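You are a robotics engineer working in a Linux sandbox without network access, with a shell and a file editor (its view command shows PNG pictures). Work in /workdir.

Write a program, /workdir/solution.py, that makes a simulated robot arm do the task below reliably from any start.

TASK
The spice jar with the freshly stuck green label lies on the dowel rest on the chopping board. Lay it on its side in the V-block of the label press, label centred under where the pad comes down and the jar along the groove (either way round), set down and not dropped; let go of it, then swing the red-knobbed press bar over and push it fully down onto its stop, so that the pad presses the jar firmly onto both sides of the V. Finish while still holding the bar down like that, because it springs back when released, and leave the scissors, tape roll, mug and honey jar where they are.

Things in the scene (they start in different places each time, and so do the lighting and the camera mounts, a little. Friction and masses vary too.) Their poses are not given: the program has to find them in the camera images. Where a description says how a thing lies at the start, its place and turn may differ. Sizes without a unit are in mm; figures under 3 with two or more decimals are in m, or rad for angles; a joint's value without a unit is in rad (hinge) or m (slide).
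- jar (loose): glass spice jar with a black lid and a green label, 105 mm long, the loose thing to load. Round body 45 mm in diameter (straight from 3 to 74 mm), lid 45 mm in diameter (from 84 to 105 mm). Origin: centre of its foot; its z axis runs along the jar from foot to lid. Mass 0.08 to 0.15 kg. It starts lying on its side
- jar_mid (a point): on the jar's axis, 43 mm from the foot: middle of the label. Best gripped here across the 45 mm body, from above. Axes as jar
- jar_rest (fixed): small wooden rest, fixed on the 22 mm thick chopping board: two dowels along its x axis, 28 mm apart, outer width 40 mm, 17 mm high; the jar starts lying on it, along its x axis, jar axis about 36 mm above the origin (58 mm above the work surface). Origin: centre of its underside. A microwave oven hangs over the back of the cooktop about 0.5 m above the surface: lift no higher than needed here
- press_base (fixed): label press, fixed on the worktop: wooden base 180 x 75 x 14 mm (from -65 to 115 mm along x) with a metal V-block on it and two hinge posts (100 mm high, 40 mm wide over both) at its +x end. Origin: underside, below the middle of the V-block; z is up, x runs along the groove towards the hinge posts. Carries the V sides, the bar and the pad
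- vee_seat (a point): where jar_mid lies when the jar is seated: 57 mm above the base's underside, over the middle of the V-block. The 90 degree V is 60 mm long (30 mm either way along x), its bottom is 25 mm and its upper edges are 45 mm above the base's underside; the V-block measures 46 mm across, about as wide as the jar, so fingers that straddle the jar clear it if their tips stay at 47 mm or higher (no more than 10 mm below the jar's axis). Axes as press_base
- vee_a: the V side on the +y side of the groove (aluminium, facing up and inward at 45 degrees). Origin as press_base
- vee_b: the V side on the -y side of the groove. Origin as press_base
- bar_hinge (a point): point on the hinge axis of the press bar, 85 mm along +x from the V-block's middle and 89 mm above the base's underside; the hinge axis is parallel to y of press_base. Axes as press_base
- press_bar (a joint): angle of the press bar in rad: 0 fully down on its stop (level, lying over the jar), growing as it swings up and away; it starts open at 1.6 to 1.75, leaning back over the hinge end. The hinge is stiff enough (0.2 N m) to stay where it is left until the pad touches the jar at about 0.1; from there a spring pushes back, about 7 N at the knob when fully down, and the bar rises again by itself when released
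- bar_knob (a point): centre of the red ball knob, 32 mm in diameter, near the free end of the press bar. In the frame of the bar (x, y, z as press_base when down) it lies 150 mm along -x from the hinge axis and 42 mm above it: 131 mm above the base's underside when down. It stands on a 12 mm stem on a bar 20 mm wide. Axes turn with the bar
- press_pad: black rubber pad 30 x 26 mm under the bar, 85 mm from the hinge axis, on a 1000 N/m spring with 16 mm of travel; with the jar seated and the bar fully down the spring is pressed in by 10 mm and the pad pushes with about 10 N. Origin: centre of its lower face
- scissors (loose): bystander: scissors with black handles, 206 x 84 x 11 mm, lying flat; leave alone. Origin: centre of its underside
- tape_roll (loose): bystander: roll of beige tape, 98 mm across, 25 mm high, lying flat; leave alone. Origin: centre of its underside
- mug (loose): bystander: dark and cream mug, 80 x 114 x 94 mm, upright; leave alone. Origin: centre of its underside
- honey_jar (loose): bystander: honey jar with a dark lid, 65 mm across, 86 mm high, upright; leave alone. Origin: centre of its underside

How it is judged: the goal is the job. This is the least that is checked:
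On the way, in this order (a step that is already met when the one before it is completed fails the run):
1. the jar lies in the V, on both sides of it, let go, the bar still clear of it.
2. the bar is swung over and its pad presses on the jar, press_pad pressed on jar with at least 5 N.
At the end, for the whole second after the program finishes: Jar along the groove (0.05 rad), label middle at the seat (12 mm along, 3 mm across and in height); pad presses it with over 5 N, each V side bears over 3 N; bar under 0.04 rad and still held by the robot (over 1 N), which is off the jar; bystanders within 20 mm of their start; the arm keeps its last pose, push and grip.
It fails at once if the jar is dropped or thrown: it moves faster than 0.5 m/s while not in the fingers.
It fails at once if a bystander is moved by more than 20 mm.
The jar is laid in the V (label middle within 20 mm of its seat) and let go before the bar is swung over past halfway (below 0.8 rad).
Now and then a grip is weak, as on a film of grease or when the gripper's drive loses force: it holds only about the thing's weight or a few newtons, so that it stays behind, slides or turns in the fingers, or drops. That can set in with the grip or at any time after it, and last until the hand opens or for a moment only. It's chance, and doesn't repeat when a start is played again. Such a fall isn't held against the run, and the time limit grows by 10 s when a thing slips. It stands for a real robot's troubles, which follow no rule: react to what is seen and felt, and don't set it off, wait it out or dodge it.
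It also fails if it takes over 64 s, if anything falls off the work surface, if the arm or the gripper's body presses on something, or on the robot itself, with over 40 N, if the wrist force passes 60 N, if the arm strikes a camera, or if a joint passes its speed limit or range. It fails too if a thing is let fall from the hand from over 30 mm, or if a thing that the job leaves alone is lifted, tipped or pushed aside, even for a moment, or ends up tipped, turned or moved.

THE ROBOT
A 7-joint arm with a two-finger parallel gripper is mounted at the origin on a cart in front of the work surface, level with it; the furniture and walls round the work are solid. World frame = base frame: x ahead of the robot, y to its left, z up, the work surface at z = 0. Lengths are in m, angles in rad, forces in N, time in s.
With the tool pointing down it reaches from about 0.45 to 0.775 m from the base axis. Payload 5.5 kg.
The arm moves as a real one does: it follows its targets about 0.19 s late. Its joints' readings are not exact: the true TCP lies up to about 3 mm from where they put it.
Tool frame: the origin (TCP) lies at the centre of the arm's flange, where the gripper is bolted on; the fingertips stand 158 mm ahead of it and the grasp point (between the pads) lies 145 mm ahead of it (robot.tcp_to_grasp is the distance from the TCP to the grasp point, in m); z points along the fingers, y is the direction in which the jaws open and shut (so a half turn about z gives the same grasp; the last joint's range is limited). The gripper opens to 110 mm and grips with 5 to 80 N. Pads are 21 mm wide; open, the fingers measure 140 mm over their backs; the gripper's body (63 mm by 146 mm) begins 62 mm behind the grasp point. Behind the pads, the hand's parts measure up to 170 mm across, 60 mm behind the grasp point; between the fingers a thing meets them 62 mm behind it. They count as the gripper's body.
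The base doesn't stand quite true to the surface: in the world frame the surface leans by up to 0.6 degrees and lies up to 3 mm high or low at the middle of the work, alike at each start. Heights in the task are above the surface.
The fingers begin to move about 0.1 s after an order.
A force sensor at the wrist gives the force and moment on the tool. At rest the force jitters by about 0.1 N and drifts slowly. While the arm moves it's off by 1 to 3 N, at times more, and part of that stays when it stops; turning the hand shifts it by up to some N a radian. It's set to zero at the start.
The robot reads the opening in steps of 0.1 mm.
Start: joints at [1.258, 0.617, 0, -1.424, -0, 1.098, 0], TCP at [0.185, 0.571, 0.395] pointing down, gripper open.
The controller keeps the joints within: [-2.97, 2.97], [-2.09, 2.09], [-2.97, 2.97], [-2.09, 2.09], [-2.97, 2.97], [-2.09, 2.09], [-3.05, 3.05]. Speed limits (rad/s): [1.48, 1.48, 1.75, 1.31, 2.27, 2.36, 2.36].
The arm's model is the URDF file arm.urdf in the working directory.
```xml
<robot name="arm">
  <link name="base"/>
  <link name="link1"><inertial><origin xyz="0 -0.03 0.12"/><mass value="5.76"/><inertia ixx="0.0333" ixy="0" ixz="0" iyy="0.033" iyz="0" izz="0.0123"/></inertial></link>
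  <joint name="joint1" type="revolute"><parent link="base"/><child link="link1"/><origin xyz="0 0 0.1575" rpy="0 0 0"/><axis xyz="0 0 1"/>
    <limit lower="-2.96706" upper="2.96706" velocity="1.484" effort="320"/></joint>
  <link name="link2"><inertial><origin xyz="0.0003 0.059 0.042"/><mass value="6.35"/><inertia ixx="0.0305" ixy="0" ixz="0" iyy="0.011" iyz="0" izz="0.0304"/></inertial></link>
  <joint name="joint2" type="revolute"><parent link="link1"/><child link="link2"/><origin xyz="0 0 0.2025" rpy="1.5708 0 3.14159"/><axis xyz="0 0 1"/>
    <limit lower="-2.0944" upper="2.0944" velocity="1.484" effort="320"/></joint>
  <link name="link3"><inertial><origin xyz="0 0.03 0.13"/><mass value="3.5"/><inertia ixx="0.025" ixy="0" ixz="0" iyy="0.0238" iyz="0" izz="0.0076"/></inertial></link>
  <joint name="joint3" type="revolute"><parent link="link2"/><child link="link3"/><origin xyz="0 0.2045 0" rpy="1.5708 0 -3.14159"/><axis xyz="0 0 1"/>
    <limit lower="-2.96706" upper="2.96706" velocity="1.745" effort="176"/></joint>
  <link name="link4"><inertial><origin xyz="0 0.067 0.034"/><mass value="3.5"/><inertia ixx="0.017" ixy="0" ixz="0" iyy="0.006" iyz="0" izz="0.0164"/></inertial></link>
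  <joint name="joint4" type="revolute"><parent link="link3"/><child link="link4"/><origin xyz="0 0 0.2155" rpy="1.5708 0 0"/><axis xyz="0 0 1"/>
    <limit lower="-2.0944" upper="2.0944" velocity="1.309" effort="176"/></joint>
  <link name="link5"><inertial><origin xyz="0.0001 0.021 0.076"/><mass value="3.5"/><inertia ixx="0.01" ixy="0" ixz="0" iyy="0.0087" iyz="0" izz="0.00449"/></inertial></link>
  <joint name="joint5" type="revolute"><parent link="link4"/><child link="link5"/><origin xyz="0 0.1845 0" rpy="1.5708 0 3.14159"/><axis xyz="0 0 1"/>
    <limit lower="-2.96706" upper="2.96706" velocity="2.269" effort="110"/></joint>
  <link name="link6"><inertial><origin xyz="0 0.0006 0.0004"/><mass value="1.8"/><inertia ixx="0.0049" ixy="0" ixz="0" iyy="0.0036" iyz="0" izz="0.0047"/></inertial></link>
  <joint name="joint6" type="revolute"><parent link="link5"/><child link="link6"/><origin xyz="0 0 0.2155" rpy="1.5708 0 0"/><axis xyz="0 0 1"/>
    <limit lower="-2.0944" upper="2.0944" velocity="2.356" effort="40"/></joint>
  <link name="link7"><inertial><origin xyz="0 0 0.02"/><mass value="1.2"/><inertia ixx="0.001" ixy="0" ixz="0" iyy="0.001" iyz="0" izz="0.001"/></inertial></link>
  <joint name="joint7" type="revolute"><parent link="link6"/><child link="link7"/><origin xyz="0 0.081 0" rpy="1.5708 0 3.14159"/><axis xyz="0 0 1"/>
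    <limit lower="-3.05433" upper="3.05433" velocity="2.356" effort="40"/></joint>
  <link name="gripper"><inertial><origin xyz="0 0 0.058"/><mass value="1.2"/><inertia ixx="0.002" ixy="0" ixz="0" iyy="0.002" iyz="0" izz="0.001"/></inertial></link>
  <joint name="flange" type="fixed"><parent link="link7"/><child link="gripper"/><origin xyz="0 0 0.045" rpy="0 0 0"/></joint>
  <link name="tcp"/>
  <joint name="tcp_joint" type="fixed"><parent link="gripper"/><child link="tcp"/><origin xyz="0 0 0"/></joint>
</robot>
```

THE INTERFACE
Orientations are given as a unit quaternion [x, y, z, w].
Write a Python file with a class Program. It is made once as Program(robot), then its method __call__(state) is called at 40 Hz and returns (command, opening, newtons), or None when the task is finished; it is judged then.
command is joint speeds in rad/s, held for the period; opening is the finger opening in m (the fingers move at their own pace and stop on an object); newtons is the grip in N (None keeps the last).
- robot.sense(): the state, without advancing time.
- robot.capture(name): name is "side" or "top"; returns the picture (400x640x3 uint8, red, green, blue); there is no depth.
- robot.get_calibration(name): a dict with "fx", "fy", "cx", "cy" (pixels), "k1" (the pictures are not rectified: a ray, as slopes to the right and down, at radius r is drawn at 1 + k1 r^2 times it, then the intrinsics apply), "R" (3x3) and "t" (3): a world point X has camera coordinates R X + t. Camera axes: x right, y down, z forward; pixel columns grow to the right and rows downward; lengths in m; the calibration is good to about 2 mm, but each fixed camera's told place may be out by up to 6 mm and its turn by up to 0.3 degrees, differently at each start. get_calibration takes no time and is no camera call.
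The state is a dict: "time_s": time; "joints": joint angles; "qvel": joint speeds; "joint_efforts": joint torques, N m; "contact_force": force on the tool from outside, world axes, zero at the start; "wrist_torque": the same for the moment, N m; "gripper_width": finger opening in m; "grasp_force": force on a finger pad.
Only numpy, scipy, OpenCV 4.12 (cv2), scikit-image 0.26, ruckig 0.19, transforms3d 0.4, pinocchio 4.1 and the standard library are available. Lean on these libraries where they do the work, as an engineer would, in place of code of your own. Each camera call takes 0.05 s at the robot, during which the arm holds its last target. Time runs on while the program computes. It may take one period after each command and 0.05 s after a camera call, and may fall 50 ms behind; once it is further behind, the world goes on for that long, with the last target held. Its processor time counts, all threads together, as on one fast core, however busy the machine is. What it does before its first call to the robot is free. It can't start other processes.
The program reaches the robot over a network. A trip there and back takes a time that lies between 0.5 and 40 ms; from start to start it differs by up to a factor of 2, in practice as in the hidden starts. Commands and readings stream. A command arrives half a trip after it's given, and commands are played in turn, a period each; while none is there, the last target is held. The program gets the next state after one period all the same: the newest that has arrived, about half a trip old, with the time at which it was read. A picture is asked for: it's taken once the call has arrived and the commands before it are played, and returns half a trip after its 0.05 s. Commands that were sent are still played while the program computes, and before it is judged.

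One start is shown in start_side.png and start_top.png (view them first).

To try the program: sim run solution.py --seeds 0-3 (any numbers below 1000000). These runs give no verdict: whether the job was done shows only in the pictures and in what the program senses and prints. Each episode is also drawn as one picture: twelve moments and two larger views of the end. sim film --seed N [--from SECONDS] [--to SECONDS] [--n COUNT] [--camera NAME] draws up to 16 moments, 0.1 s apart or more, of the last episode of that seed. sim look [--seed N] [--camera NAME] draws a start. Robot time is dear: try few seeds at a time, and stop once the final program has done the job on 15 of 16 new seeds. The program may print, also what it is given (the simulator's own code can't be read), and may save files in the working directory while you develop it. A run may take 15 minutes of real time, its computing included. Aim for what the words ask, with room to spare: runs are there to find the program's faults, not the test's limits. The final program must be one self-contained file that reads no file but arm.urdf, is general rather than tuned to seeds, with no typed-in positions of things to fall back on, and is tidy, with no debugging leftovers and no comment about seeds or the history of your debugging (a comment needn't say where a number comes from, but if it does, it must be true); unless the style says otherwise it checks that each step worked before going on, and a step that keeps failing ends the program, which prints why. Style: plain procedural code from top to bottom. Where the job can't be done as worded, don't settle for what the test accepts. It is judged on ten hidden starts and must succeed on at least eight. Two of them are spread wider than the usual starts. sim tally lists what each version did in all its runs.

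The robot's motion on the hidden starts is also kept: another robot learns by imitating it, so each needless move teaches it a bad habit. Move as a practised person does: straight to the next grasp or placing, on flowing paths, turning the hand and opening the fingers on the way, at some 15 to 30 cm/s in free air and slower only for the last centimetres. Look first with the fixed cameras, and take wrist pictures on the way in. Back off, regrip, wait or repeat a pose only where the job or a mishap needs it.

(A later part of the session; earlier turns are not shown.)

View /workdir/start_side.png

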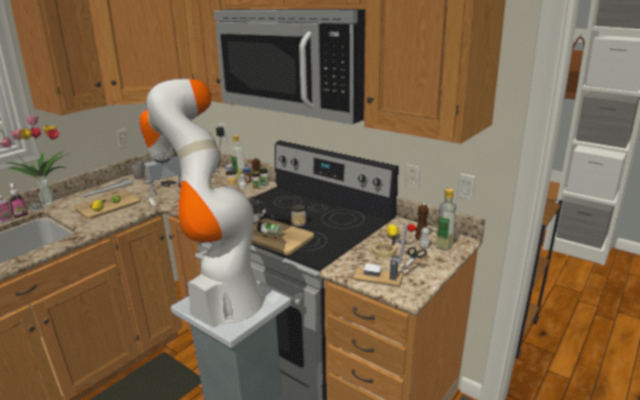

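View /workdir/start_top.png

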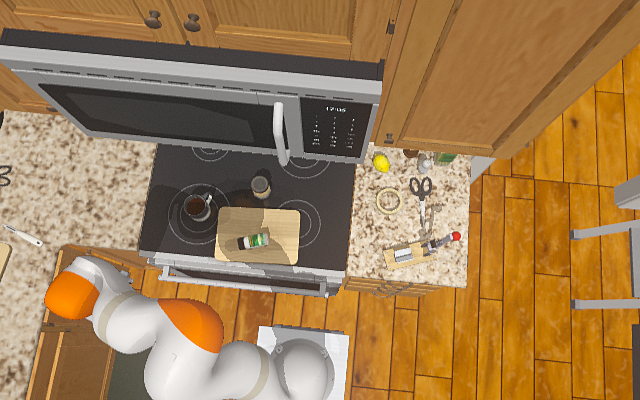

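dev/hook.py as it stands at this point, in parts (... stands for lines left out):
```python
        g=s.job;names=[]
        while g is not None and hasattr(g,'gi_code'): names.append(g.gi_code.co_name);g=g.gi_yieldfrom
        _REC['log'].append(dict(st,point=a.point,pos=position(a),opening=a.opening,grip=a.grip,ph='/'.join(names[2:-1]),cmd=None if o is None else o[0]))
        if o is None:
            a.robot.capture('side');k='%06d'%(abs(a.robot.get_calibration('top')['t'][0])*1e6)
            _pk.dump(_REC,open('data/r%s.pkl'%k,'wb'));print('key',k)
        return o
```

```bash
cd /workdir; cat > dev/ed.py <<'E'
import re
def sub(name,new,path='/workdir/solution.py'):
    s=open(path).read()
    m=re.search(r'^def %s\(.*?(?=^\n\n(?:def |class |# --))'%name,s,re.S|re.M);assert m,name
    open(path,'w').write(s[:m.start()]+new.strip('\n')+'\n'+s[m.end():])
def rep(a,b,path='/workdir/solution.py'):
    s=open(path).read();assert s.count(a)==1,(a,s.count(a));open(path,'w').write(s.replace(a,b))
E
cat > dev/e1.py <<'E'
from ed import *
sub('jar_model','''
def jar_model(cam, rough):
    """The label covers only part of the way round, so its stripes are split into lengthwise strips."""
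    view = (cam.eye - rough[:3]) @ rot("z", rough[3])
    facing = np.arctan2(view[2], view[1])
    strips = [[(np.cos(a), np.sin(a)) for a in facing + np.linspace(*edges, 5)]
              for edges in ((-1.57, -0.35), (-0.35, 0.35), (0.35, 1.57))]
    bands = list(zip(JAR_BANDS, JAR_BANDS[1:]))
    shape = [mm([(x - 43, 22.5 * c, 22.5 * s) for x in ends for c, s in arc])
             for ends in (bands if view[0] > 0 else bands[::-1])
             for arc in (strips if ends in bands[1:5] else [RING])]

    def parts(pose):
        turn = rot("z", pose[3]) @ rot("y", pose[4])
        return [pose[:3] + p @ turn.T for p in shape]
    return parts
''')
sub('jar_is_seated','''
def jar_is_seated(arm, scene, lid_yaw):
    """From the side: does the jar lie in the V, with its label in the middle?"""
    image = arm.robot.capture("side")
    seat = in_world(scene.press, SEAT) + scene.side_shift[:3]
    groove = rot("z", scene.press[3])[:, 0]
    to_lid = groove * np.sign(np.cos(lid_yaw - scene.press[3]))
    places = seat + np.outer(np.linspace(-0.04, 0.04, 41), groove)
    contrast = lid_contrast(scene.side, image, places, to_lid)
    rough = np.r_[places[contrast.argmax()], np.arctan2(to_lid[1], to_lid[0]), 0]
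    pose, match = fit(scene.side, image, jar_model(scene.side, rough), rough, shifts([groove, UP]))
    along, up = (pose[:3] - seat) @ groove, pose[2] - seat[2]
    print(f"jar in the V: {1e3 * along:+.1f} mm along, {1e3 * up:+.1f} mm up", contrast.max(), match)
    return contrast.max() > 0.1 and match > 0.4 and abs(along) < 0.008 and abs(up) < 0.007
''')
rep('''def side_search(''','''def lid_contrast(cam, image, places, to_lid):
    """For each place of the label's middle: how much paler the neck would be than the lid."""
    facing = cam.eye - places[0]
    skin = places + JAR_WIDTH / 2 * unit(facing - to_lid * (facing @ to_lid))
    light = sample(cam, brightness(image), skin[:, None] + np.outer([0.030, 0.036, 0.049, 0.055], to_lid))
    return light[:, :2].min(1) - 1.5 * light[:, 2:].max(1)


def side_search(''')
sub('pick_up','''
def close_on(arm, width):
    """Close lightly. If one finger is stopped first, move the hand over to centre the thing."""
    arm.opening, arm.grip = 0.0, LIGHT_GRIP
    for _ in range(3):
        yield from wait(arm, 0.6, lambda: arm.state["grasp_force"] > 0.6 * LIGHT_GRIP)
        yield from wait(arm, 0.05)
        jaws = rot("z", arm.yaw)[:, 1]
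        push, slack = force(arm) @ jaws, max(arm.state["gripper_width"] - width, 0) / 2
        if abs(push) > 3:
            shift = (position(arm) - arm.point) @ jaws + np.sign(push) * min(slack, 0.015)
            print("centre", shift, push, slack)
            for point in np.linspace(arm.point, arm.point + shift * jaws, 2 + int(abs(shift) / 0.001))[1:]:
                yield from step(arm, point)
        if slack < 0.001:
            break
        yield from settle(arm, 0.001)
    return holds(arm, width)


def pick_up(arm, jar, yaw):
    """Reach the jar from above and grip it."""
    grasp = jar[:3] + ABOVE_AXIS * UP
    arm.opening = JAR_OPENING
    if not (yield from glide(arm, [at_height(grasp, HOVER_HEIGHT), grasp], yaw, radius=0.05)):
        return False
    yield from settle(arm, 0.009)
    arm.tare = arm.state["contact_force"]
    held = yield from close_on(arm, JAR_WIDTH)
    arm.grip = JAR_GRIP
    return held
''')
sub('set_down','''
def set_down(arm, scene):
    """Lower the jar until the V bears it, held so lightly that it slides rather than jams."""
    seat = in_world(scene.press, SEAT)[2] + ABOVE_AXIS
    arm.grip = LIGHT_GRIP
    pushes = [force(arm)[2]]
    while holds(arm, JAR_WIDTH) and position(arm)[2] > seat - 0.005 and pushes[-1] < BUMP_FORCE:
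        if pushes[-1] > np.median(pushes) + 3.5 and position(arm)[2] < seat + 0.010:
            break
        yield from step(arm, arm.point - CREEP * DT * UP)
        pushes.append(force(arm)[2])
    print("touch", position(arm)[2] - seat, force(arm))
    yield from step(arm, position(arm))
''')
sub('let_go','''
def let_go(arm, opening):
    """Open gently at first, so that the fingers ease the jar down to the bottom of the V."""
    width = min(arm.state["gripper_width"], JAR_WIDTH)
    for gap in np.linspace(0.001, 0.012, 9):
        arm.opening = width + gap
        yield from step(arm, arm.point)
    arm.opening = opening
    yield from wait(arm, 0.6, lambda: arm.state["gripper_width"] > JAR_WIDTH + 0.004)
''')
rep('''        if not (yield from carry(arm, scene, place_yaw)) or not (yield from set_down(arm, scene)):
            print("the jar didn't reach the V")
            continue
''','''        if (yield from carry(arm, scene, place_yaw)):
            yield from set_down(arm, scene)
        elif np.linalg.norm((position(arm) - scene.press[:3])[:2]) > 0.015:
            print("the jar didn't reach the V")
            continue
''')
rep('''        yield from reach_knob(arm, scene)
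''','''        yield from reach_knob(arm, scene)
        arm.tare, arm.opening = arm.state["contact_force"], 0.0
        yield from step(arm, arm.point)
''')
rep("yield from settle(arm, 0.008)","yield from settle(arm, 0.006)")
sub('grip_knob','#X')
rep('#X\n\n\n','')
sub('swing_and_press','''
def swing_bar(arm, scene, angle):
    """Lead the knob round its hinge to just short of the stop, yielding to forces off its circle."""
    axes, hinge = rot("z", scene.press[3]), in_world(scene.press, HINGE)
    offset = arm.point - in_world(scene.press, knob_at(angle))
    arc = in_world(scene.press, np.array([knob_at(a) for a in np.linspace(max(angle, 0.03), 0.02, 100)]))
    points = timed(arc, 0, SWING_SPEED, PRESS_CREEP)[0]
    arm.grip = KNOB_GRIP
    for point, velocity in zip(points, np.gradient(points, DT, axis=0)):
        push = force(arm)
        if not holds(arm, KNOB_WIDTH) or np.linalg.norm(push) > 2 * BUMP_FORCE:
            return False
        for free in (axes[:, 1], unit(position(arm) - offset - hinge)):
            offset += YIELDING * DT * (push @ free) * free
        if point[2] < hinge[2] + 0.08:
            arm.grip = PRESS_GRIP
        bulge = CORNER_CUT * (velocity @ velocity) / (KNOB @ KNOB) * (point - hinge)
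        yield from step(arm, point + offset + bulge)
    return True


def press_home(arm, scene):
    """Push on until the stop is felt over the spring's force, and stay leaning on it."""
    down = rot("z", scene.press[3]) @ unit(knob_at(0) - knob_at(0.02))
    lowest = arm.point[2] - 0.011
    while force(arm)[2] < STOP_FORCE:
        if not holds(arm, KNOB_WIDTH) or position(arm)[2] < lowest:
            return False
        yield from step(arm, arm.point + PRESS_CREEP * DT * down)
    print("stop", position(arm)[2] - lowest - 0.008, force(arm))
    yield from step(arm, at_height(arm.point, position(arm)[2] - 0.0004))
    for _ in range(16):
        yield from step(arm, arm.point + YIELDING * DT * (HOLD_FORCE - force(arm)[2]) * down)
    return holds(arm, KNOB_WIDTH) and force(arm)[2] > 0.75 * STOP_FORCE
''')
sub('work_press','''
def work_press(arm, scene):
    """Bring the bar down, taking the knob afresh if it slips from the fingers."""
    angle = scene.press[4]
    for attempt in range(ATTEMPTS):
        if attempt:
            print("the knob isn't held")
            arm.opening = KNOB_OPENING
            yield from step(arm, position(arm))
            yield from wait(arm, 0.45)
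            arm.tare = arm.state["contact_force"]
            angle = find_bar_angle(arm, scene)
            yield from glide(arm, [in_world(scene.press, knob_at(angle))])
            yield from settle(arm, 0.004)
        if ((yield from close_on(arm, KNOB_WIDTH)) and (yield from swing_bar(arm, scene, angle))
                and (yield from press_home(arm, scene))):
            return
    raise GiveUp("the bar could not be pressed down")
''')
rep('''JAR_GRIP = 30.0
KNOB_GRIP = 15.0
PRESS_GRIP = 40.0
''','''
# Forces, in N
LIGHT_GRIP = 6.0
JAR_GRIP = 30.0
KNOB_GRIP = 10.0
PRESS_GRIP = 25.0
STOP_FORCE = 11.0               # the spring alone pushes back with about 7
HOLD_FORCE = 15.0
''')
rep('''CREEP = 0.018
''','''SWING_SPEED = 0.22
CREEP = 0.018
PRESS_CREEP = 0.008
YIELDING = 0.0003               # m/s for each N
CORNER_CUT = 0.0065             # s^2: on a curve the lagging arm runs inside by this times the acceleration
''')
rep("ABOVE_AXIS + 0.012","ABOVE_AXIS + 0.008")
rep("PAD_TOUCHES = 0.1               # bar angle at which the pad meets the jar\n","")
rep("SURFACE_Z = 0.0","SURFACE_Z = -0.002")
E
cd dev; python3 e1.py; cd ..; python3 - <<'E'
s=open('dev/hook.py').read()
s=s.replace("        if o is None:\n","        if o is None and getattr(s,'n',0)<40:\n            s.n=getattr(s,'n',0)+1;_REC['log'][-1]['ph']='HOLD';return np.zeros(7),a.opening,a.grip\n        if o is None:\n            print('end force',force(a).round(1),'t',st['time_s']-1)\n")
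open('dev/hook.py','w').write(s)
E
python3 dev/seat.py 2; OMP_NUM_THREADS=1 python3 dev/off.py;  bash dev/go.sh 0-1,4; python3 dev/seat.py 2 0 1 4; python3 dev/show.py 0 2 20 2 | grep -v glide
```

View /workdir/dev/z.png

```text
jar in the V: +2.8 mm along, +1.1 mm up 0.2752432 0.7475905526807234
2 True 0.75
0 [ 0.425 -0.257 -0.002 -1.664  1.63 ] [0.503 0.333 0.056 0.988 0.   ] [ 0.0062 -0.0001] 0.26
1 [ 0.484 -0.236 -0.002 -1.204  1.713] [0.449 0.112 0.056 1.376 0.   ] [-0.003   0.0107] 0.37
2 [ 0.45  -0.303 -0.002 -1.625  1.717] [0.458 0.227 0.056 0.709 0.   ] [0.0035 0.0012] 0.34
3 [ 0.427 -0.315 -0.002 -1.379  1.717] [0.447 0.127 0.056 1.261 0.   ] [ 0.0011 -0.006 ] 0.32
4 [ 0.461 -0.262 -0.002 -1.637  1.754] [0.523 0.166 0.056 0.932 0.   ] [-0.0035  0.0064] 0.37
5 [ 0.424 -0.297 -0.002 -1.534  1.693] [0.427 0.238 0.056 0.803 0.   ] [-0.0016  0.0043] 0.38
6 [ 0.478 -0.302 -0.002 -1.482  1.68 ] [0.474 0.121 0.056 1.826 0.   ] [ 0.0034 -0.0028] 0.27
7 [ 0.467 -0.302 -0.002 -1.561  1.625] [0.465 0.207 0.056 1.105 0.   ] [0.0025 0.0013] 0.31
8 [ 0.444 -0.205 -0.002 -1.28   1.633] [0.469 0.221 0.056 0.83  0.   ] [-0.0004  0.0022] 0.41
9 [ 0.43  -0.255 -0.002 -1.287  1.686] [0.457 0.105 0.056 0.828 0.   ] [0.0078 0.0027] 0.45
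10 [ 0.435 -0.323 -0.002 -1.598  1.767] [0.447 0.21  0.056 1.205 0.   ] [0.0019 0.005 ] 0.49
11 [ 0.55  -0.239 -0.002 -1.65   1.615] [0.465 0.229 0.056 1.249 0.   ] [-0.0048  0.0035] 0.26
12 [ 0.539 -0.239 -0.002 -1.588  1.742] [0.481 0.205 0.056 1.283 0.   ] [-0.0019  0.0039] 0.27
13 [ 0.429 -0.31  -0.002 -1.546  1.731] [0.474 0.276 0.056 1.657 0.   ] [0.006  0.0023] 0.36
seed 0: ran (21.68 s, 0.22 s of it while the program computed)
  peaks (forces smoothed over 0.04 s; joint_speed as a share of its limit): {'wrist_N': 46.62, 'joint_speed': 0.4}
  printed:
    press [ 0.4249 -0.2567 -0.002  -1.664   1.6302] jar [0.503  0.3329 0.056  0.9883 0.    ] shift [ 0.0062 -0.0001]
    touch -0.0003260877386605035 [ 4.76211705 -0.61152236  7.67676179]
    jar in the V: +1.7 mm along, +0.4 mm up 0.18371633 0.7285039079671675
    centre 0.0020104001000363814 12.04665189733133 0.0013309999999999989
    centre 3.684147033330271e-05 11.541475372798029 0.0004830000000000008
    stop 0.0002203064411058428 [ 2.85793169 -5.00862417 16.85526278]
    the knob isn't held
    centre 0.0018939273122525304 12.256497060542012 0.001013
    centre 1.1378118566051547e-05 11.474379137274331 0.0008540000000000006
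    stop 0.005000094835504031 [-3.17669016 -5.97631036 13.33387681]
    the knob isn't held
    centre 0.0019166360056773022 12.531889939457905 0.001013
    centre 5.9578736185956615e-06 11.604443286321025 0.0008540000000000006
    stop 0.005069546801999218 [-6.29812999 -6.95075557 26.18052491]
    the knob isn't held
    centre 0.0018783788213951702 12.13676945663888 0.000959999999999999
    stop 0.005022121582132187 [-6.85792717 -5.92067004 25.45250259]
    giving up: the bar could not be pressed down
    end force [ -4.1 -15.6   1.1] t 19.2917
seed 1: ran (20.2 s, 0.14 s of it while the program computed)
  peaks (forces smoothed over 0.04 s; joint_speed as a share of its limit): {'wrist_N': 48.88, 'joint_speed': 0.57}
  printed:
    press [ 0.4837 -0.2362 -0.002  -1.2038  1.7133] jar [0.4494 0.1117 0.056  1.3764 0.    ] shift [-0.003   0.0107]
    touch 0.007467899056981295 [6.26907531 3.43545454 5.69809445]
    jar in the V: -3.1 mm along, +0.5 mm up 0.41318172 0.8608414178597531
    centre 0.00187237059198792 13.07221858406822 0.001066000000000001
    centre 8.817372406242664e-05 12.505758787727718 0.0005359999999999983
    stop 0.0012147473719970256 [ 5.47752335 -4.65830672 16.9009064 ]
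    the knob isn't held
    centre 0.000806522477760913 12.216456777696958 0.0
    stop 0.007357074859616557 [ -4.14080999 -10.4621444   38.64641141]
    the knob isn't held
    centre 0.0008393700461633004 12.066387512769792 0.0
    stop 0.00915548140610744 [ -5.1804568  -12.34900375  47.33936721]
    the knob isn't held
    centre 0.0008300885050068507 12.248725002674874 0.0
    stop 0.009267924483395022 [ -6.17393743 -13.17167952  48.77078737]
    giving up: the bar could not be pressed down
    end force [  8.1 -31.9  -4.6] t 17.8167
seed 4: ran (27.86 s, 0.05 s of it while the program computed)
  peaks (forces smoothed over 0.04 s; joint_speed as a share of its limit): {'wrist_N': 45.48, 'joint_speed': 0.47}
  printed:
    press [ 0.4614 -0.2621 -0.002  -1.6366  1.7537] jar [0.5227 0.1662 0.056  0.9325 0.    ] shift [-0.0035  0.0064]
    the hand bumped into something
    the jar didn't reach the V
    touch 0.006923250594392832 [2.31242992 0.62914475 5.60869344]
    jar in the V: -5.1 mm along, +1.0 mm up 0.16038603 0.7126377183895956
    centre 0.004851760594608373 12.452701720398883 0.004192999999999999
    centre 5.344256591610484e-05 12.568611418895866 0.0002710000000000004
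    stop 0.0006423792531665071 [ 2.55268392 -5.08442352 17.08433881]
    the knob isn't held
    centre 0.0037331231235975654 12.126836310068503 0.0027620000000000006
    centre 2.3086228945095482e-05 11.851992042754055 0.00011200000000000099
    stop 0.004631440982250844 [-4.92113387 -5.46388778 26.44590103]
    the knob isn't held
    centre 0.0037480427372831252 12.084141877348452 0.0027620000000000006
    centre 3.313282396838631e-05 12.180677470671183 0.00011200000000000099
    stop 0.0014696541148143047 [-3.09280913 -1.37854395 17.70165913]
    the knob isn't held
    centre 0.0037070535872901836 12.40001595267429 0.0027620000000000006
    centre 2.0747105532316484e-05 12.190263295801573 0.00011200000000000099
    stop 0.006106978463229239 [-3.63281394 -8.62679567 24.37390655]
    giving up: the bar could not be pressed down
    end force [ -1.7 -19.2  -0. ] t 25.4667
3 run
jar in the V: +2.8 mm along, +1.1 mm up 0.2752432 0.7475905526807234
2 True 0.75
jar in the V: +3.9 mm along, +2.9 mm up 0.21576288 0.8181124257398992
0 True 0.82
jar in the V: -2.5 mm along, -0.6 mm up 0.4116785 0.8316607284174505
1 True 0.83
jar in the V: -3.0 mm along, +2.7 mm up 0.16677386 0.6845919624539557
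4 True 0.68
2.65 pick_up/settle/wait    [-594.3   22.8   63.0] [-594.6   22.5   75.4] F [   0.0    0.7   -1.1] w 78.0 g 0.0
2.70 pick_up/close_on/wait  [-594.3   22.8   63.0] [-594.4   22.6   71.0] F [  -0.5    0.0   -1.9] w 78.0 g 0.0
2.75 pick_up/close_on/wait  [-594.3   22.8   63.0] [-594.3   22.7   68.1] F [  -0.5    0.3   -1.6] w 78.0 g 0.0
2.80 pick_up/close_on/wait  [-594.3   22.8   63.0] [-594.3   22.7   66.1] F [  -0.1    0.5   -1.2] w 78.0 g 0.0
2.85 pick_up/close_on/wait  [-594.3   22.8   63.0] [-594.3   22.7   64.9] F [   0.3    0.2   -0.2] w 74.9 g 0.0
2.90 pick_up/close_on/wait  [-594.3   22.8   63.0] [-594.3   22.8   64.2] F [   0.2    0.4   -0.2] w 61.1 g 0.0
2.95 pick_up/close_on/wait  [-594.3   22.8   63.0] [-594.3   22.8   63.7] F [   1.5    1.5    4.0] w 45.3 g 5.8
6.10 set_down               [   0.0    0.0   69.1] [  -1.1    0.2   80.2] F [  -0.3    0.1   -2.2] w 44.9 g 30.0
6.15 set_down               [   0.0    0.0   68.2] [  -0.7    0.0   76.6] F [   0.0   -0.5   -2.0] w 45.3 g 6.0
6.20 set_down               [   0.0    0.0   67.3] [  -0.5   -0.1   74.0] F [   0.1   -0.3   -1.7] w 45.3 g 6.0
6.25 set_down               [   0.0    0.0   66.4] [  -0.3   -0.0   72.1] F [   0.3   -0.5   -1.5] w 45.3 g 6.0
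6.30 set_down               [   0.0    0.0   65.5] [  -0.2   -0.1   70.6] F [   0.5   -0.5   -1.5] w 45.3 g 6.0
6.35 set_down               [   0.0    0.0   64.6] [  -0.1   -0.1   69.3] F [  -0.0   -0.3   -1.0] w 45.3 g 6.0
6.40 set_down               [   0.0    0.0   63.7] [  -0.1   -0.1   68.2] F [  -0.0   -0.2   -1.6] w 45.3 g 6.0
6.45 set_down               [   0.0    0.0   62.8] [  -0.0   -0.0   67.2] F [  -0.2   -0.2   -1.3] w 45.3 g 6.0
6.50 set_down               [   0.0    0.0   61.9] [  -0.0   -0.0   66.2] F [  -0.0   -0.5   -1.3] w 45.3 g 6.0
6.55 set_down               [   0.0    0.0   61.0] [  -0.0   -0.1   65.3] F [   0.4   -0.5   -1.3] w 45.3 g 6.0
6.60 set_down               [   0.0    0.0   60.1] [   0.0   -0.1   64.4] F [   0.1   -0.3   -1.3] w 45.3 g 6.0
6.65 set_down               [   0.0    0.0   59.2] [  -0.0   -0.1   63.4] F [   0.0    0.1   -1.3] w 45.3 g 6.0
6.70 set_down               [   0.0    0.0   58.3] [  -0.0   -0.1   62.5] F [  -0.1    0.4   -0.9] w 45.3 g 6.0
6.75 set_down               [   0.1    0.1   61.7] [   0.1    0.1   61.7] F [  -0.3    4.8    5.8] w 45.3 g 6.0
6.80 let_go                 [   0.1    0.1   61.7] [   0.1    0.5   60.9] F [  -0.9    6.0    5.0] w 45.3 g 6.0
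6.85 let_go                 [   0.1    0.1   61.7] [   0.1    0.7   60.3] F [  -0.7    7.7    3.9] w 45.3 g 6.0
6.90 let_go                 [   0.1    0.1   61.7] [   0.1    0.6   60.5] F [   0.0    3.9    2.1] w 45.3 g 6.0
6.95 let_go                 [   0.1    0.1   61.7] [   0.1    0.3   60.8] F [  -0.0    0.4   -0.0] w 46.3 g 0.4
7.00 let_go/wait            [   0.1    0.1   61.7] [   0.1    0.1   61.0] F [  -0.0    1.0   -0.1] w 48.4 g 0.6
8.55 reach_knob/settle/wait [ 135.8   -0.0  236.2] [ 126.6    0.2  235.9] F [   1.6    0.1   -0.3] w 66.0 g 0.0
8.60                        [ 135.8   -0.0  236.2] [ 130.0    0.1  236.0] F [   1.4    0.0   -0.3] w 66.0 g 0.0
8.73 close_on/wait          [ 135.8   -0.0  236.2] [ 134.2   -0.0  236.2] F [   0.1    0.2    0.3] w 65.4 g 0.0
8.78 close_on/wait          [ 135.8   -0.0  236.2] [ 134.9   -0.0  236.2] F [  -0.1    0.3   -0.1] w 54.5 g 0.0
8.83 close_on/wait          [ 135.8   -0.0  236.2] [ 135.2   -0.0  236.2] F [  -0.1   -0.4   -0.2] w 36.9 g 0.3
8.88 close_on/wait          [ 135.8   -0.0  236.2] [ 135.4    0.6  236.3] F [  -2.2   12.3   -5.3] w 34.9 g 6.0
8.93 close_on               [ 135.8    1.3  236.2] [ 135.4    0.7  236.3] F [  -2.7   11.7   -4.8] w 34.6 g 6.0
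8.98 close_on/settle/wait   [ 135.8    2.0  236.2] [ 135.4    0.8  236.3] F [  -2.8   11.6   -4.7] w 34.6 g 6.0
9.03 close_on/settle/wait   [ 135.8    2.0  236.2] [ 135.4    0.9  236.3] F [  -2.8   11.5   -4.7] w 34.2 g 6.0
9.08 close_on/wait          [ 135.8    2.0  236.2] [ 135.5    1.3  236.2] F [  -2.7   11.4   -5.2] w 33.5 g 6.0
9.13 swing_bar              [ 135.8    2.1  236.2] [ 135.5    1.8  236.3] F [  -2.9   12.0   -5.2] w 32.5 g 6.0
9.18 swing_bar              [ 135.6    2.3  236.2] [ 135.5    2.3  236.3] F [  -3.2   13.0   -7.2] w 31.4 g 10.0
9.23 swing_bar              [ 134.6    2.5  236.5] [ 135.5    2.4  236.2] F [  -2.7   10.0   -4.7] w 31.4 g 10.0
9.28 swing_bar              [ 132.2    2.6  237.3] [ 135.5    2.4  236.2] F [  -2.3    8.1   -3.6] w 31.4 g 10.0
9.33 swing_bar              [ 128.1    2.7  238.8] [ 135.4    2.5  236.2] F [   0.4    6.4   -4.2] w 31.4 g 10.0
9.38 swing_bar              [ 122.2    2.8  240.7] [ 135.0    2.5  236.3] F [   1.2    5.2   -3.6] w 31.4 g 10.0
9.43 swing_bar              [ 114.6    2.8  242.8] [ 133.9    2.6  236.7] F [   1.5    3.9   -3.2] w 31.4 g 10.0
9.48 swing_bar              [ 105.1    2.9  244.7] [ 131.6    2.5  237.4] F [   1.9    2.3   -4.2] w 31.4 g 10.0
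9.53 swing_bar              [  94.3    2.9  245.9] [ 128.0    2.6  238.5] F [   1.6    1.8   -6.8] w 31.4 g 10.0
9.58 swing_bar              [  83.1    2.9  246.1] [ 122.9    2.6  239.9] F [   1.7    0.5   -7.2] w 31.4 g 10.0
9.63 swing_bar              [  72.0    2.9  245.5] [ 116.2    2.7  241.5] F [   2.4   -0.5   -6.5] w 31.4 g 10.0
9.68 swing_bar              [  60.9    2.9  244.2] [ 108.2    2.7  243.0] F [   2.4   -3.8   -3.8] w 31.4 g 10.0
9.73 swing_bar              [  49.9    2.8  242.1] [  99.1    2.7  244.0] F [   2.6   -7.1   -1.0] w 31.4 g 10.0
9.78 swing_bar              [  39.2    2.7  239.3] [  89.2    2.8  244.5] F [   2.0   -9.4    2.7] w 31.4 g 10.0
9.83 swing_bar              [  28.6    2.5  235.7] [  78.9    2.8  244.4] F [   1.3  -10.9    5.5] w 31.4 g 10.0
9.88 swing_bar              [  18.4    2.3  231.5] [  68.3    2.8  243.5] F [   1.5  -12.0    6.1] w 31.5 g 10.0
9.93 swing_bar              [   8.4    2.1  226.6] [  57.6    2.7  241.9] F [  -0.3  -12.2    5.2] w 31.4 g 10.0
9.98 swing_bar              [  -1.2    2.0  220.9] [  47.0    2.7  239.6] F [  -0.8  -12.0    4.0] w 31.4 g 10.0
10.03 swing_bar              [ -10.3    1.8  214.6] [  36.4    2.6  236.5] F [  -1.6   -8.6    1.8] w 31.4 g 10.0
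10.08 swing_bar              [ -19.0    1.7  207.6] [  26.1    2.6  232.7] F [   0.0   -6.9    1.5] w 31.4 g 10.0
10.13 swing_bar              [ -27.1    1.6  200.0] [  16.1    2.5  228.2] F [   0.4   -5.1   -1.4] w 31.4 g 10.0
10.18 swing_bar              [ -34.7    1.5  191.8] [   6.5    2.5  223.1] F [   0.1   -4.5   -0.2] w 31.4 g 10.0
10.23 swing_bar              [ -41.7    1.5  183.1] [  -2.8    2.4  217.3] F [   0.3   -4.7    0.1] w 31.4 g 10.0
10.28 swing_bar              [ -48.0    1.4  174.0] [ -11.7    2.4  210.8] F [   2.1   -2.4   -0.2] w 31.4 g 10.0
10.33 swing_bar              [ -53.4    1.4  164.5] [ -20.1    2.4  203.7] F [   1.4    0.1   -0.6] w 31.4 g 10.0
10.38 swing_bar              [ -57.5    1.4  155.5] [ -27.9    2.4  196.0] F [   0.9    0.1    0.5] w 31.1 g 25.0
10.43 swing_bar              [ -60.3    1.4  147.9] [ -35.2    2.3  187.8] F [  -0.2    1.3    1.6] w 31.1 g 25.0
10.48 swing_bar              [ -62.3    1.4  141.9] [ -41.7    2.3  179.3] F [  -1.1    2.6    2.4] w 31.1 g 25.0
10.53 swing_bar              [ -63.6    1.5  137.6] [ -47.5    2.4  170.7] F [  -2.7    3.6    3.0] w 31.1 g 25.0
10.58 swing_bar              [ -64.3    1.6  135.0] [ -52.2    2.3  162.5] F [  -3.4    4.1    2.8] w 31.1 g 25.0
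10.63 swing_bar              [ -64.6    1.6  133.9] [ -55.9    2.3  155.1] F [  -2.2    6.7    1.5] w 31.1 g 25.0
10.68 swing_bar              [ -64.7    1.7  133.8] [ -58.7    2.3  148.9] F [  -2.0    7.2    2.6] w 31.1 g 25.0
10.73 press_home             [ -64.9    1.7  133.4] [ -60.7    2.3  144.0] F [   0.2    7.5    1.8] w 31.1 g 25.0
10.78 press_home             [ -65.0    1.7  133.0] [ -62.1    2.4  140.5] F [   2.2    6.4    2.1] w 31.1 g 25.0
10.83 press_home             [ -65.1    1.7  132.6] [ -63.0    2.4  138.0] F [   3.4    7.1    2.3] w 31.1 g 25.0
10.88 press_home             [ -65.2    1.7  132.3] [ -63.5    2.4  136.4] F [   4.1    7.0    3.3] w 31.1 g 25.0
10.93 press_home             [ -65.3    1.7  131.9] [ -63.9    2.4  135.2] F [   4.9    6.9    3.2] w 31.1 g 25.0
10.98 press_home             [ -65.4    1.7  131.5] [ -64.2    2.4  134.3] F [   5.0    6.8    3.5] w 31.1 g 25.0
11.03 press_home             [ -65.5    1.7  131.1] [ -64.4    2.5  133.7] F [   5.4    6.5    4.0] w 31.1 g 25.0
11.08 press_home             [ -65.6    1.7  130.7] [ -64.6    2.4  133.1] F [   5.5    6.3    3.8] w 31.1 g 25.0
11.13 press_home             [ -65.8    1.7  130.3] [ -64.7    2.4  132.6] F [   5.6    6.2    4.4] w 31.1 g 25.0
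11.18 press_home             [ -65.9    1.7  130.0] [ -64.9    2.5  132.2] F [   5.1    5.9    4.3] w 31.1 g 25.0
11.23 press_home             [ -66.0    1.7  129.6] [ -65.0    2.5  131.8] F [   5.0    5.9    4.9] w 31.1 g 25.0
11.28 press_home             [ -66.1    1.7  129.2] [ -65.1    2.5  131.4] F [   5.5    5.8    5.1] w 31.1 g 25.0
11.33 press_home             [ -66.1    1.7  130.6] [ -65.2    2.5  131.0] F [   6.1    3.3   16.6] w 31.1 g 25.0
11.38 press_home             [ -66.1    1.7  130.8] [ -65.2    2.5  130.8] F [   6.3    0.8   26.8] w 31.1 g 25.0
< truncated lines 175-182 >
...25.0
11.83 wait                   [ -65.3    2.4  131.3] [ -65.3    2.5  131.2] F [  11.1    5.7    3.1] w 31.1 g 25.0
11.88 wait                   [ -65.3    2.4  131.3] [ -65.2    2.4  131.2] F [   9.0    4.0    2.5] w 31.1 g 25.0
11.93 wait                   [ -65.3    2.4  131.3] [ -65.5    2.2  131.2] F [  -0.2   -0.1   -0.1] w 40.2 g 0.0
11.98 wait                   [ -65.3    2.4  131.3] [ -65.5    2.1  131.1] F [  -0.2    0.0   -0.0] w 55.4 g 0.0
12.03 wait                   [ -65.3    2.4  131.3] [ -65.4    2.2  131.2] F [   0.2   -0.0   -0.2] w 62.3 g 0.0
12.08 wait                   [ -65.3    2.4  131.3] [ -65.4    2.3  131.2] F [  -0.0   -0.0   -0.1] w 64.7 g 0.0
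12.13 wait                   [ -65.3    2.4  131.3] [ -65.3    2.3  131.2] F [  -0.0   -0.1   -0.2] w 65.5 g 0.0
12.18 wait                   [ -65.3    2.4  131.3] [ -65.3    2.3  131.2] F [  -0.1   -0.1    0.1] w 65.8 g 0.0
12.81 settle/wait            [ -58.0    0.0  150.8] [ -60.4    0.9  144.4] F [  -0.2   -0.4    0.6] w 66.0 g 0.0
12.86 settle/wait            [ -58.0    0.0  150.8] [ -59.5    0.6  146.6] F [   0.3   -0.5    0.4] w 66.0 g 0.0
12.91 close_on/wait          [ -58.0    0.0  150.8] [ -58.9    0.4  148.2] F [   0.3   -0.2    0.2] w 66.0 g 0.0
12.96 close_on/wait          [ -58.0    0.0  150.8] [ -58.5    0.2  149.2] F [   0.2    0.0    0.6] w 66.0 g 0.0
13.01 close_on/wait          [ -58.0    0.0  150.8] [ -58.3    0.2  149.8] F [   0.4    0.1    0.2] w 66.0 g 0.0
13.06 close_on/wait          [ -58.0    0.0  150.8] [ -58.2    0.1  150.2] F [   0.0   -0.1    0.1] w 56.9 g 0.0
13.11 close_on/wait          [ -58.0    0.0  150.8] [ -58.1    0.0  150.4] F [  -0.2   -0.0   -0.1] w 40.1 g 0.0
13.16 close_on/wait          [ -58.0    0.0  150.8] [ -58.0    0.7  150.7] F [  -0.3   13.1   -0.7] w 34.5 g 6.0
13.21 close_on               [ -58.0    1.9  150.8] [ -57.9    1.0  150.9] F [  -0.0   12.1   -1.2] w 33.8 g 6.0
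13.26 close_on/wait          [ -58.0    1.9  150.8] [ -57.9    1.0  151.0] F [  -0.1   11.8   -1.4] w 33.8 g 6.0
13.31 swing_bar              [ -58.0    2.0  150.8] [ -57.9    1.2  151.0] F [  -0.3   11.7   -1.4] w 33.5 g 6.0
13.36 swing_bar              [ -58.0    2.2  150.7] [ -57.9    2.1  151.2] F [  -2.1   11.3    0.3] w 31.1 g 25.0
13.41 swing_bar              [ -58.5    2.3  149.8] [ -57.9    2.2  151.1] F [  -0.6   11.0    1.7] w 31.1 g 25.0
13.46 swing_bar              [ -59.6    2.5  147.5] [ -57.9    2.3  151.1] F [  -0.8    8.0    2.0] w 31.1 g 25.0
13.51 swing_bar              [ -61.4    2.6  143.6] [ -58.0    2.4  150.9] F [  -0.7    5.6    2.1] w 31.1 g 25.0
13.56 swing_bar              [ -62.9    2.6  139.1] [ -58.2    2.5  150.4] F [   0.5    3.6    2.4] w 31.1 g 25.0
13.61 swing_bar              [ -63.7    2.7  135.9] [ -58.7    2.5  149.2] F [   2.0    1.9    2.1] w 31.1 g 25.0
13.66 swing_bar              [ -64.1    2.7  134.3] [ -59.5    2.6  147.1] F [   3.8    0.5    2.3] w 31.1 g 25.0
13.71 swing_bar              [ -64.1    2.7  134.0] [ -60.5    2.6  144.3] F [   4.2   -0.6    2.3] w 31.1 g 25.0
13.76 press_home             [ -64.1    2.7  133.8] [ -61.5    2.7  141.5] F [   4.6   -0.3    2.8] w 31.1 g 25.0
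13.81 press_home             [ -64.3    2.7  133.4] [ -62.3    2.7  139.0] F [   5.2   -1.1    3.4] w 31.1 g 25.0
13.86 press_home             [ -64.4    2.7  133.0] [ -62.8    2.7  137.2] F [   4.8   -1.4    4.2] w 31.1 g 25.0
13.91 press_home             [ -64.4    2.7  135.6] [ -63.2    2.7  136.0] F [   6.1   -2.7   13.4] w 31.1 g 25.0
13.96 press_home             [ -64.3    2.7  135.9] [ -63.3    2.8  135.4] F [   6.5   -9.2   38.9] w 31.1 g 25.0
14.01 press_home             [ -64.2    2.7  136.3] [ -63.4    2.8  135.1] F [   7.9  -10.8   45.6] w 31.1 g 25.0
14.06 press_home             [ -64.1    2.7  136.6] [ -63.4    2.8  135.3] F [   9.8   -9.6   34.2] w 31.1 g 25.0
14.11 press_home             [ -64.1    2.7  136.7] [ -63.4    2.8  135.5] F [  11.5   -6.8   20.6] w 31.1 g 25.0
14.16 press_home             [ -64.1    2.7  136.7] [ -63.4    2.7  135.8] F [  12.4   -3.8    7.5] w 31.1 g 25.0
14.21 press_home             [ -64.2    2.7  136.5] [ -63.4    2.7  136.0] F [  13.6   -1.5   -0.4] w 31.1 g 25.0
14.26 press_home             [ -64.2    2.7  136.2] [ -63.3    2.6  136.2] F [  14.6   -1.5   -1.0] w 31.1 g 25.0
14.31 press_home             [ -64.3    2.7  136.0] [ -63.2    2.6  136.4] F [  15.0   -1.5   -1.1] w 31.1 g 25.0
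14.36 wait                   [ -63.2    2.7  136.4] [ -63.3    2.7  136.4] F [  15.3   -1.5   -1.3] w 31.1 g 25.0
14.41 wait                   [ -63.2    2.7  136.4] [ -63.2    2.7  136.4] F [  15.2   -1.8    1.2] w 31.1 g 25.0
14.46 wait                   [ -63.2    2.7  136.4] [ -63.1    2.6  136.4] F [  12.1   -1.5    1.3] w 31.1 g 25.0
14.51 wait                   [ -63.2    2.7  136.4] [ -63.5    2.6  136.4] F [  -0.7   -0.2    0.4] w 40.2 g 0.0
14.56 wait                   [ -63.2    2.7  136.4] [ -63.5    2.6  136.4] F [  -0.1   -0.1    0.1] w 55.4 g 0.0
14.61 wait                   [ -63.2    2.7  136.4] [ -63.5    2.6  136.4] F [   0.1   -0.2    0.1] w 62.3 g 0.0
14.66 wait                   [ -63.2    2.7  136.4] [ -63.4    2.6  136.4] F [   0.0   -0.4   -0.0] w 64.7 g 0.0
14.71 wait                   [ -63.2    2.7  136.4] [ -63.3    2.6  136.4] F [  -0.0   -0.1    0.1] w 65.5 g 0.0
14.76 wait                   [ -63.2    2.7  136.4] [ -63.3    2.6  136.4] F [  -0.0   -0.2   -0.0] w 65.8 g 0.0
15.34 settle/wait            [ -58.0    0.0  150.8] [ -60.0    1.0  145.1] F [   0.3   -0.6   -0.1] w 66.0 g 0.0
15.39 settle/wait            [ -58.0    0.0  150.8] [ -59.3    0.7  147.1] F [   0.7    0.1    0.7] w 66.0 g 0.0
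15.44 close_on/wait          [ -58.0    0.0  150.8] [ -58.8    0.5  148.5] F [   0.2   -0.0    0.6] w 66.0 g 0.0
15.49 close_on/wait          [ -58.0    0.0  150.8] [ -58.5    0.3  149.4] F [   0.1   -0.4    0.3] w 66.0 g 0.0
15.54 close_on/wait          [ -58.0    0.0  150.8] [ -58.3    0.2  149.9] F [   0.2   -0.3    0.1] w 66.0 g 0.0
15.59 close_on/wait          [ -58.0    0.0  150.8] [ -58.2    0.1  150.3] F [   0.2   -0.2    0.1] w 56.9 g 0.0
15.64 close_on/wait          [ -58.0    0.0  150.8] [ -58.1    0.1  150.5] F [   0.1    0.1   -0.0] w 40.1 g 0.0
15.69 close_on/wait          [ -58.0    0.0  150.8] [ -58.0    0.7  150.8] F [  -0.2   13.0   -1.2] w 34.3 g 6.0
15.74 close_on               [ -58.0    1.9  150.8] [ -57.9    1.0  150.9] F [  -0.2   12.4   -1.1] w 33.8 g 6.0
15.79 close_on/wait          [ -58.0    1.9  150.8] [ -57.9    1.0  151.0] F [  -0.2   12.0   -1.3] w 33.8 g 6.0
15.84 swing_bar              [ -58.0    2.0  150.8] [ -57.9    1.2  151.0] F [  -0.7   11.7   -1.3] w 33.5 g 6.0
15.89 swing_bar              [ -58.0    2.2  150.7] [ -57.9    2.2  151.2] F [  -2.1   11.3    0.3] w 31.1 g 25.0
15.94 swing_bar              [ -58.5    2.4  149.8] [ -57.9    2.2  151.1] F [  -0.9   10.8    1.8] w 31.1 g 25.0
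15.99 swing_bar              [ -59.7    2.5  147.5] [ -57.9    2.3  151.1] F [  -0.7    7.8    1.9] w 31.1 g 25.0
16.04 swing_bar              [ -61.4    2.6  143.6] [ -58.0    2.4  150.9] F [  -0.3    5.8    2.3] w 31.1 g 25.0
16.09 swing_bar              [ -62.9    2.6  139.1] [ -58.2    2.5  150.4] F [   0.4    4.0    2.6] w 31.1 g 25.0
16.14 swing_bar              [ -63.7    2.7  135.9] [ -58.7    2.6  149.2] F [   2.1    2.1    2.3] w 31.1 g 25.0
16.19 swing_bar              [ -64.1    2.7  134.3] [ -59.5    2.6  147.1] F [   3.8    0.9    2.1] w 31.1 g 25.0
16.24 swing_bar              [ -64.1    2.7  134.0] [ -60.5    2.6  144.3] F [   4.8    0.1    2.2] w 31.1 g 25.0
16.29 press_home             [ -64.1    2.7  133.8] [ -61.5    2.7  141.4] F [   5.5   -0.2    2.7] w 31.1 g 25.0
16.34 press_home             [ -64.2    2.7  133.4] [ -62.2    2.7  139.0] F [   5.6   -0.5    3.1] w 31.1 g 25.0
16.39 press_home             [ -64.3    2.7  133.0] [ -62.8    2.7  137.2] F [   5.7   -1.7    4.5] w 31.1 g 25.0
16.44 press_home             [ -64.4    2.7  135.6] [ -63.1    2.7  136.0] F [   7.4   -5.7   26.2] w 31.1 g 25.0
16.49 press_home             [ -64.3    2.7  136.0] [ -63.2    2.8  135.5] F [   6.8  -10.1   43.2] w 31.1 g 25.0
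16.54 press_home             [ -64.2    2.7  136.5] [ -63.3    2.8  135.2] F [   8.6  -11.2   44.7] w 31.1 g 25.0
16.59 press_home             [ -64.1    2.7  136.8] [ -63.3    2.8  135.4] F [  10.9  -10.1   34.7] w 31.1 g 25.0
16.64 press_home             [ -64.0    2.7  136.9] [ -63.4    2.8  135.6] F [  12.1   -7.0   20.3] w 31.1 g 25.0
16.69 press_home             [ -64.1    2.7  136.8] [ -63.3    2.7  135.9] F [  13.0   -4.1    6.2] w 31.1 g 25.0
16.74 press_home             [ -64.1    2.7  136.6] [ -63.3    2.7  136.1] F [  14.5   -1.7   -1.0] w 31.1 g 25.0
16.79 press_home             [ -64.2    2.7  136.4] [ -63.2    2.7  136.4] F [  15.5   -1.7   -1.6] w 31.1 g 25.0
16.84 press_home             [ -64.3    2.7  136.1] [ -63.2    2.6  136.5] F [  15.9   -1.5   -1.8] w 31.1 g 25.0
16.89 wait                   [ -63.1    2.7  136.6] [ -63.1    2.7  136.6] F [  16.2   -1.5   -1.9] w 31.1 g 25.0
16.94 wait                   [ -63.1    2.7  136.6] [ -63.1    2.7  136.6] F [  16.2   -2.0    0.6] w 31.1 g 25.0
16.99 wait                   [ -63.1    2.7  136.6] [ -63.1    2.7  136.6] F [  12.7   -1.6    0.9] w 31.1 g 25.0
17.04 wait                   [ -63.1    2.7  136.6] [ -63.4    2.7  136.5] F [  -0.2   -0.3    0.3] w 40.2 g 0.0
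17.09 wait                   [ -63.1    2.7  136.6] [ -63.5    2.6  136.5] F [  -0.2   -0.0    0.2] w 55.4 g 0.0
17.14 wait                   [ -63.1    2.7  136.6] [ -63.4    2.7  136.5] F [  -0.3   -0.0    0.2] w 62.3 g 0.0
17.19 wait                   [ -63.1    2.7  136.6] [ -63.3    2.7  136.6] F [  -0.0   -0.1    0.1] w 64.7 g 0.0
17.24 wait                   [ -63.1    2.7  136.6] [ -63.2    2.7  136.6] F [  -0.1   -0.0    0.1] w 65.5 g 0.0
17.29 wait                   [ -63.1    2.7  136.6] [ -63.2    2.6  136.5] F [   0.1   -0.1   -0.0] w 65.8 g 0.0
17.87 settle/wait            [ -58.0    0.0  150.8] [ -60.0    1.0  145.2] F [  -0.5    0.0    0.3] w 66.0 g 0.0
17.92 close_on/wait          [ -58.0    0.0  150.8] [ -59.3    0.7  147.2] F [  -0.5   -0.0    0.4] w 66.0 g 0.0
17.97 close_on/wait          [ -58.0    0.0  150.8] [ -58.8    0.5  148.5] F [  -0.3   -0.3    0.7] w 66.0 g 0.0
18.02 close_on/wait          [ -58.0    0.0  150.8] [ -58.5    0.3  149.4] F [  -0.1   -0.6    0.0] w 66.0 g 0.0
18.07 close_on/wait          [ -58.0    0.0  150.8] [ -58.3    0.2  149.9] F [  -0.4   -0.2    0.4] w 63.0 g 0.0
18.12 close_on/wait          [ -58.0    0.0  150.8] [ -58.2    0.1  150.3] F [  -0.2   -0.0    0.1] w 49.0 g 0.0
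18.17 close_on/wait          [ -58.0    0.0  150.8] [ -58.1    0.3  150.5] F [  -0.2   13.5    0.6] w 35.2 g 5.6
18.22 close_on               [ -58.0    0.9  150.8] [ -58.0    0.9  150.8] F [   0.2   12.1   -1.1] w 33.9 g 6.0
18.27 swing_bar              [ -58.0    2.0  150.8] [ -57.9    1.0  151.0] F [  -0.0   11.8   -1.4] w 33.8 g 6.0
18.32 swing_bar              [ -58.0    2.2  150.7] [ -57.8    1.9  151.2] F [  -2.1   18.2    0.7] w 31.1 g 25.0
18.37 swing_bar              [ -58.5    2.4  149.8] [ -57.9    2.1  151.2] F [  -0.3   16.1    1.2] w 31.1 g 25.0
18.42 swing_bar              [ -59.6    2.6  147.5] [ -57.9    2.2  151.2] F [  -0.6   11.2    1.9] w 31.1 g 25.0
18.47 swing_bar              [ -61.3    2.8  143.5] [ -57.9    2.3  151.0] F [  -0.4    7.6    1.8] w 31.1 g 25.0
18.52 swing_bar              [ -62.8    2.8  139.1] [ -58.2    2.5  150.5] F [   0.6    4.4    2.4] w 31.1 g 25.0
18.57 swing_bar              [ -63.7    2.9  135.9] [ -58.7    2.5  149.2] F [   1.8    1.5    2.9] w 31.1 g 25.0
18.62 swing_bar              [ -64.1    2.9  134.3] [ -59.5    2.6  147.1] F [   2.8   -0.4    2.6] w 31.1 g 25.0
18.67 swing_bar              [ -64.1    2.8  134.0] [ -60.5    2.6  144.3] F [   4.4   -1.2    2.0] w 31.1 g 25.0
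18.72 press_home             [ -64.1    2.8  133.8] [ -61.5    2.7  141.4] F [   4.4   -1.6    2.7] w 31.1 g 25.0
18.77 press_home             [ -64.2    2.8  133.4] [ -62.3    2.7  139.0] F [   5.3   -2.3    3.6] w 31.1 g 25.0
18.82 press_home             [ -64.4    2.8  133.0] [ -62.8    2.7  137.2] F [   4.0   -2.6    4.4] w 31.1 g 25.0
18.87 press_home             [ -64.4    2.8  135.6] [ -63.1    2.8  136.0] F [   6.4   -6.3   25.5] w 31.1 g 25.0
18.92 press_home             [ -64.3    2.8  136.0] [ -63.3    2.8  135.4] F [   7.0  -11.4   44.8] w 31.1 g 25.0
18.97 press_home             [ -64.2    2.8  136.5] [ -63.3    2.9  135.1] F [   8.7  -12.7   47.6] w 31.1 g 25.0
19.02 press_home             [ -64.1    2.8  136.8] [ -63.4    2.8  135.3] F [  11.1  -11.4   36.7] w 31.1 g 25.0
19.07 press_home             [ -64.0    2.8  137.0] [ -63.4    2.8  135.6] F [  12.4   -8.7   21.9] w 31.1 g 25.0
19.12 press_home             [ -64.0    2.8  136.9] [ -63.3    2.7  135.9] F [  13.4   -5.3    8.3] w 31.1 g 25.0
19.17 press_home             [ -64.1    2.8  136.7] [ -63.3    2.7  136.1] F [  14.5   -2.7   -1.0] w 31.1 g 25.0
19.22 press_home             [ -64.2    2.8  136.5] [ -63.2    2.7  136.4] F [  15.3   -2.9   -1.2] w 31.1 g 25.0
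19.27 press_home             [ -64.2    2.8  136.2] [ -63.1    2.7  136.5] F [  15.9   -2.9   -1.6] w 31.1 g 25.0
19.32 HOLD                   [ -64.2    2.8  136.2] [ -63.1    2.7  136.6] F [  16.1   -2.6   -1.9] w 31.1 g 25.0
19.37 HOLD                   [ -64.2    2.8  136.2] [ -63.1    2.7  136.6] F [  16.3   -3.0    0.4] w 31.1 g 25.0
19.42 HOLD                   [ -64.2    2.8  136.2] [ -63.2    2.7  136.5] F [  16.1   -2.7    1.1] w 31.1 g 25.0
19.47 HOLD                   [ -64.2    2.8  136.2] [ -63.2    2.7  136.5] F [  15.8   -2.9    1.1] w 31.1 g 25.0
19.52 HOLD                   [ -64.2    2.8  136.2] [ -63.2    2.8  136.4] F [  15.8   -2.7    1.2] w 31.1 g 25.0
19.57 HOLD                   [ -64.2    2.8  136.2] [ -63.3    2.8  136.4] F [  15.9   -2.7    1.3] w 31.1 g 25.0
19.62 HOLD                   [ -64.2    2.8  136.2] [ -63.3    2.7  136.3] F [  15.7   -2.7    1.3] w 31.1 g 25.0
19.67 HOLD                   [ -64.2    2.8  136.2] [ -63.3    2.7  136.3] F [  15.7   -2.9    1.2] w 31.1 g 25.0
19.72 HOLD                   [ -64.2    2.8  136.2] [ -63.3    2.7  136.3] F [  15.7   -2.8    1.5] w 31.1 g 25.0
19.77 HOLD                   [ -64.2    2.8  136.2] [ -63.3    2.8  136.3] F [  15.7   -2.6    1.2] w 31.1 g 25.0
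19.82 HOLD                   [ -64.2    2.8  136.2] [ -63.3    2.8  136.3] F [  15.8   -2.7    1.3] w 31.1 g 25.0
19.87 HOLD                   [ -64.2    2.8  136.2] [ -63.3    2.7  136.3] F [  15.9   -2.7    1.3] w 31.1 g 25.0
19.92 HOLD                   [ -64.2    2.8  136.2] [ -63.3    2.7  136.3] F [  15.8   -2.7    1.2] w 31.1 g 25.0
19.97 HOLD                   [ -64.2    2.8  136.2] [ -63.3    2.7  136.3] F [  15.8   -2.6    1.4] w 31.1 g 25.0
```

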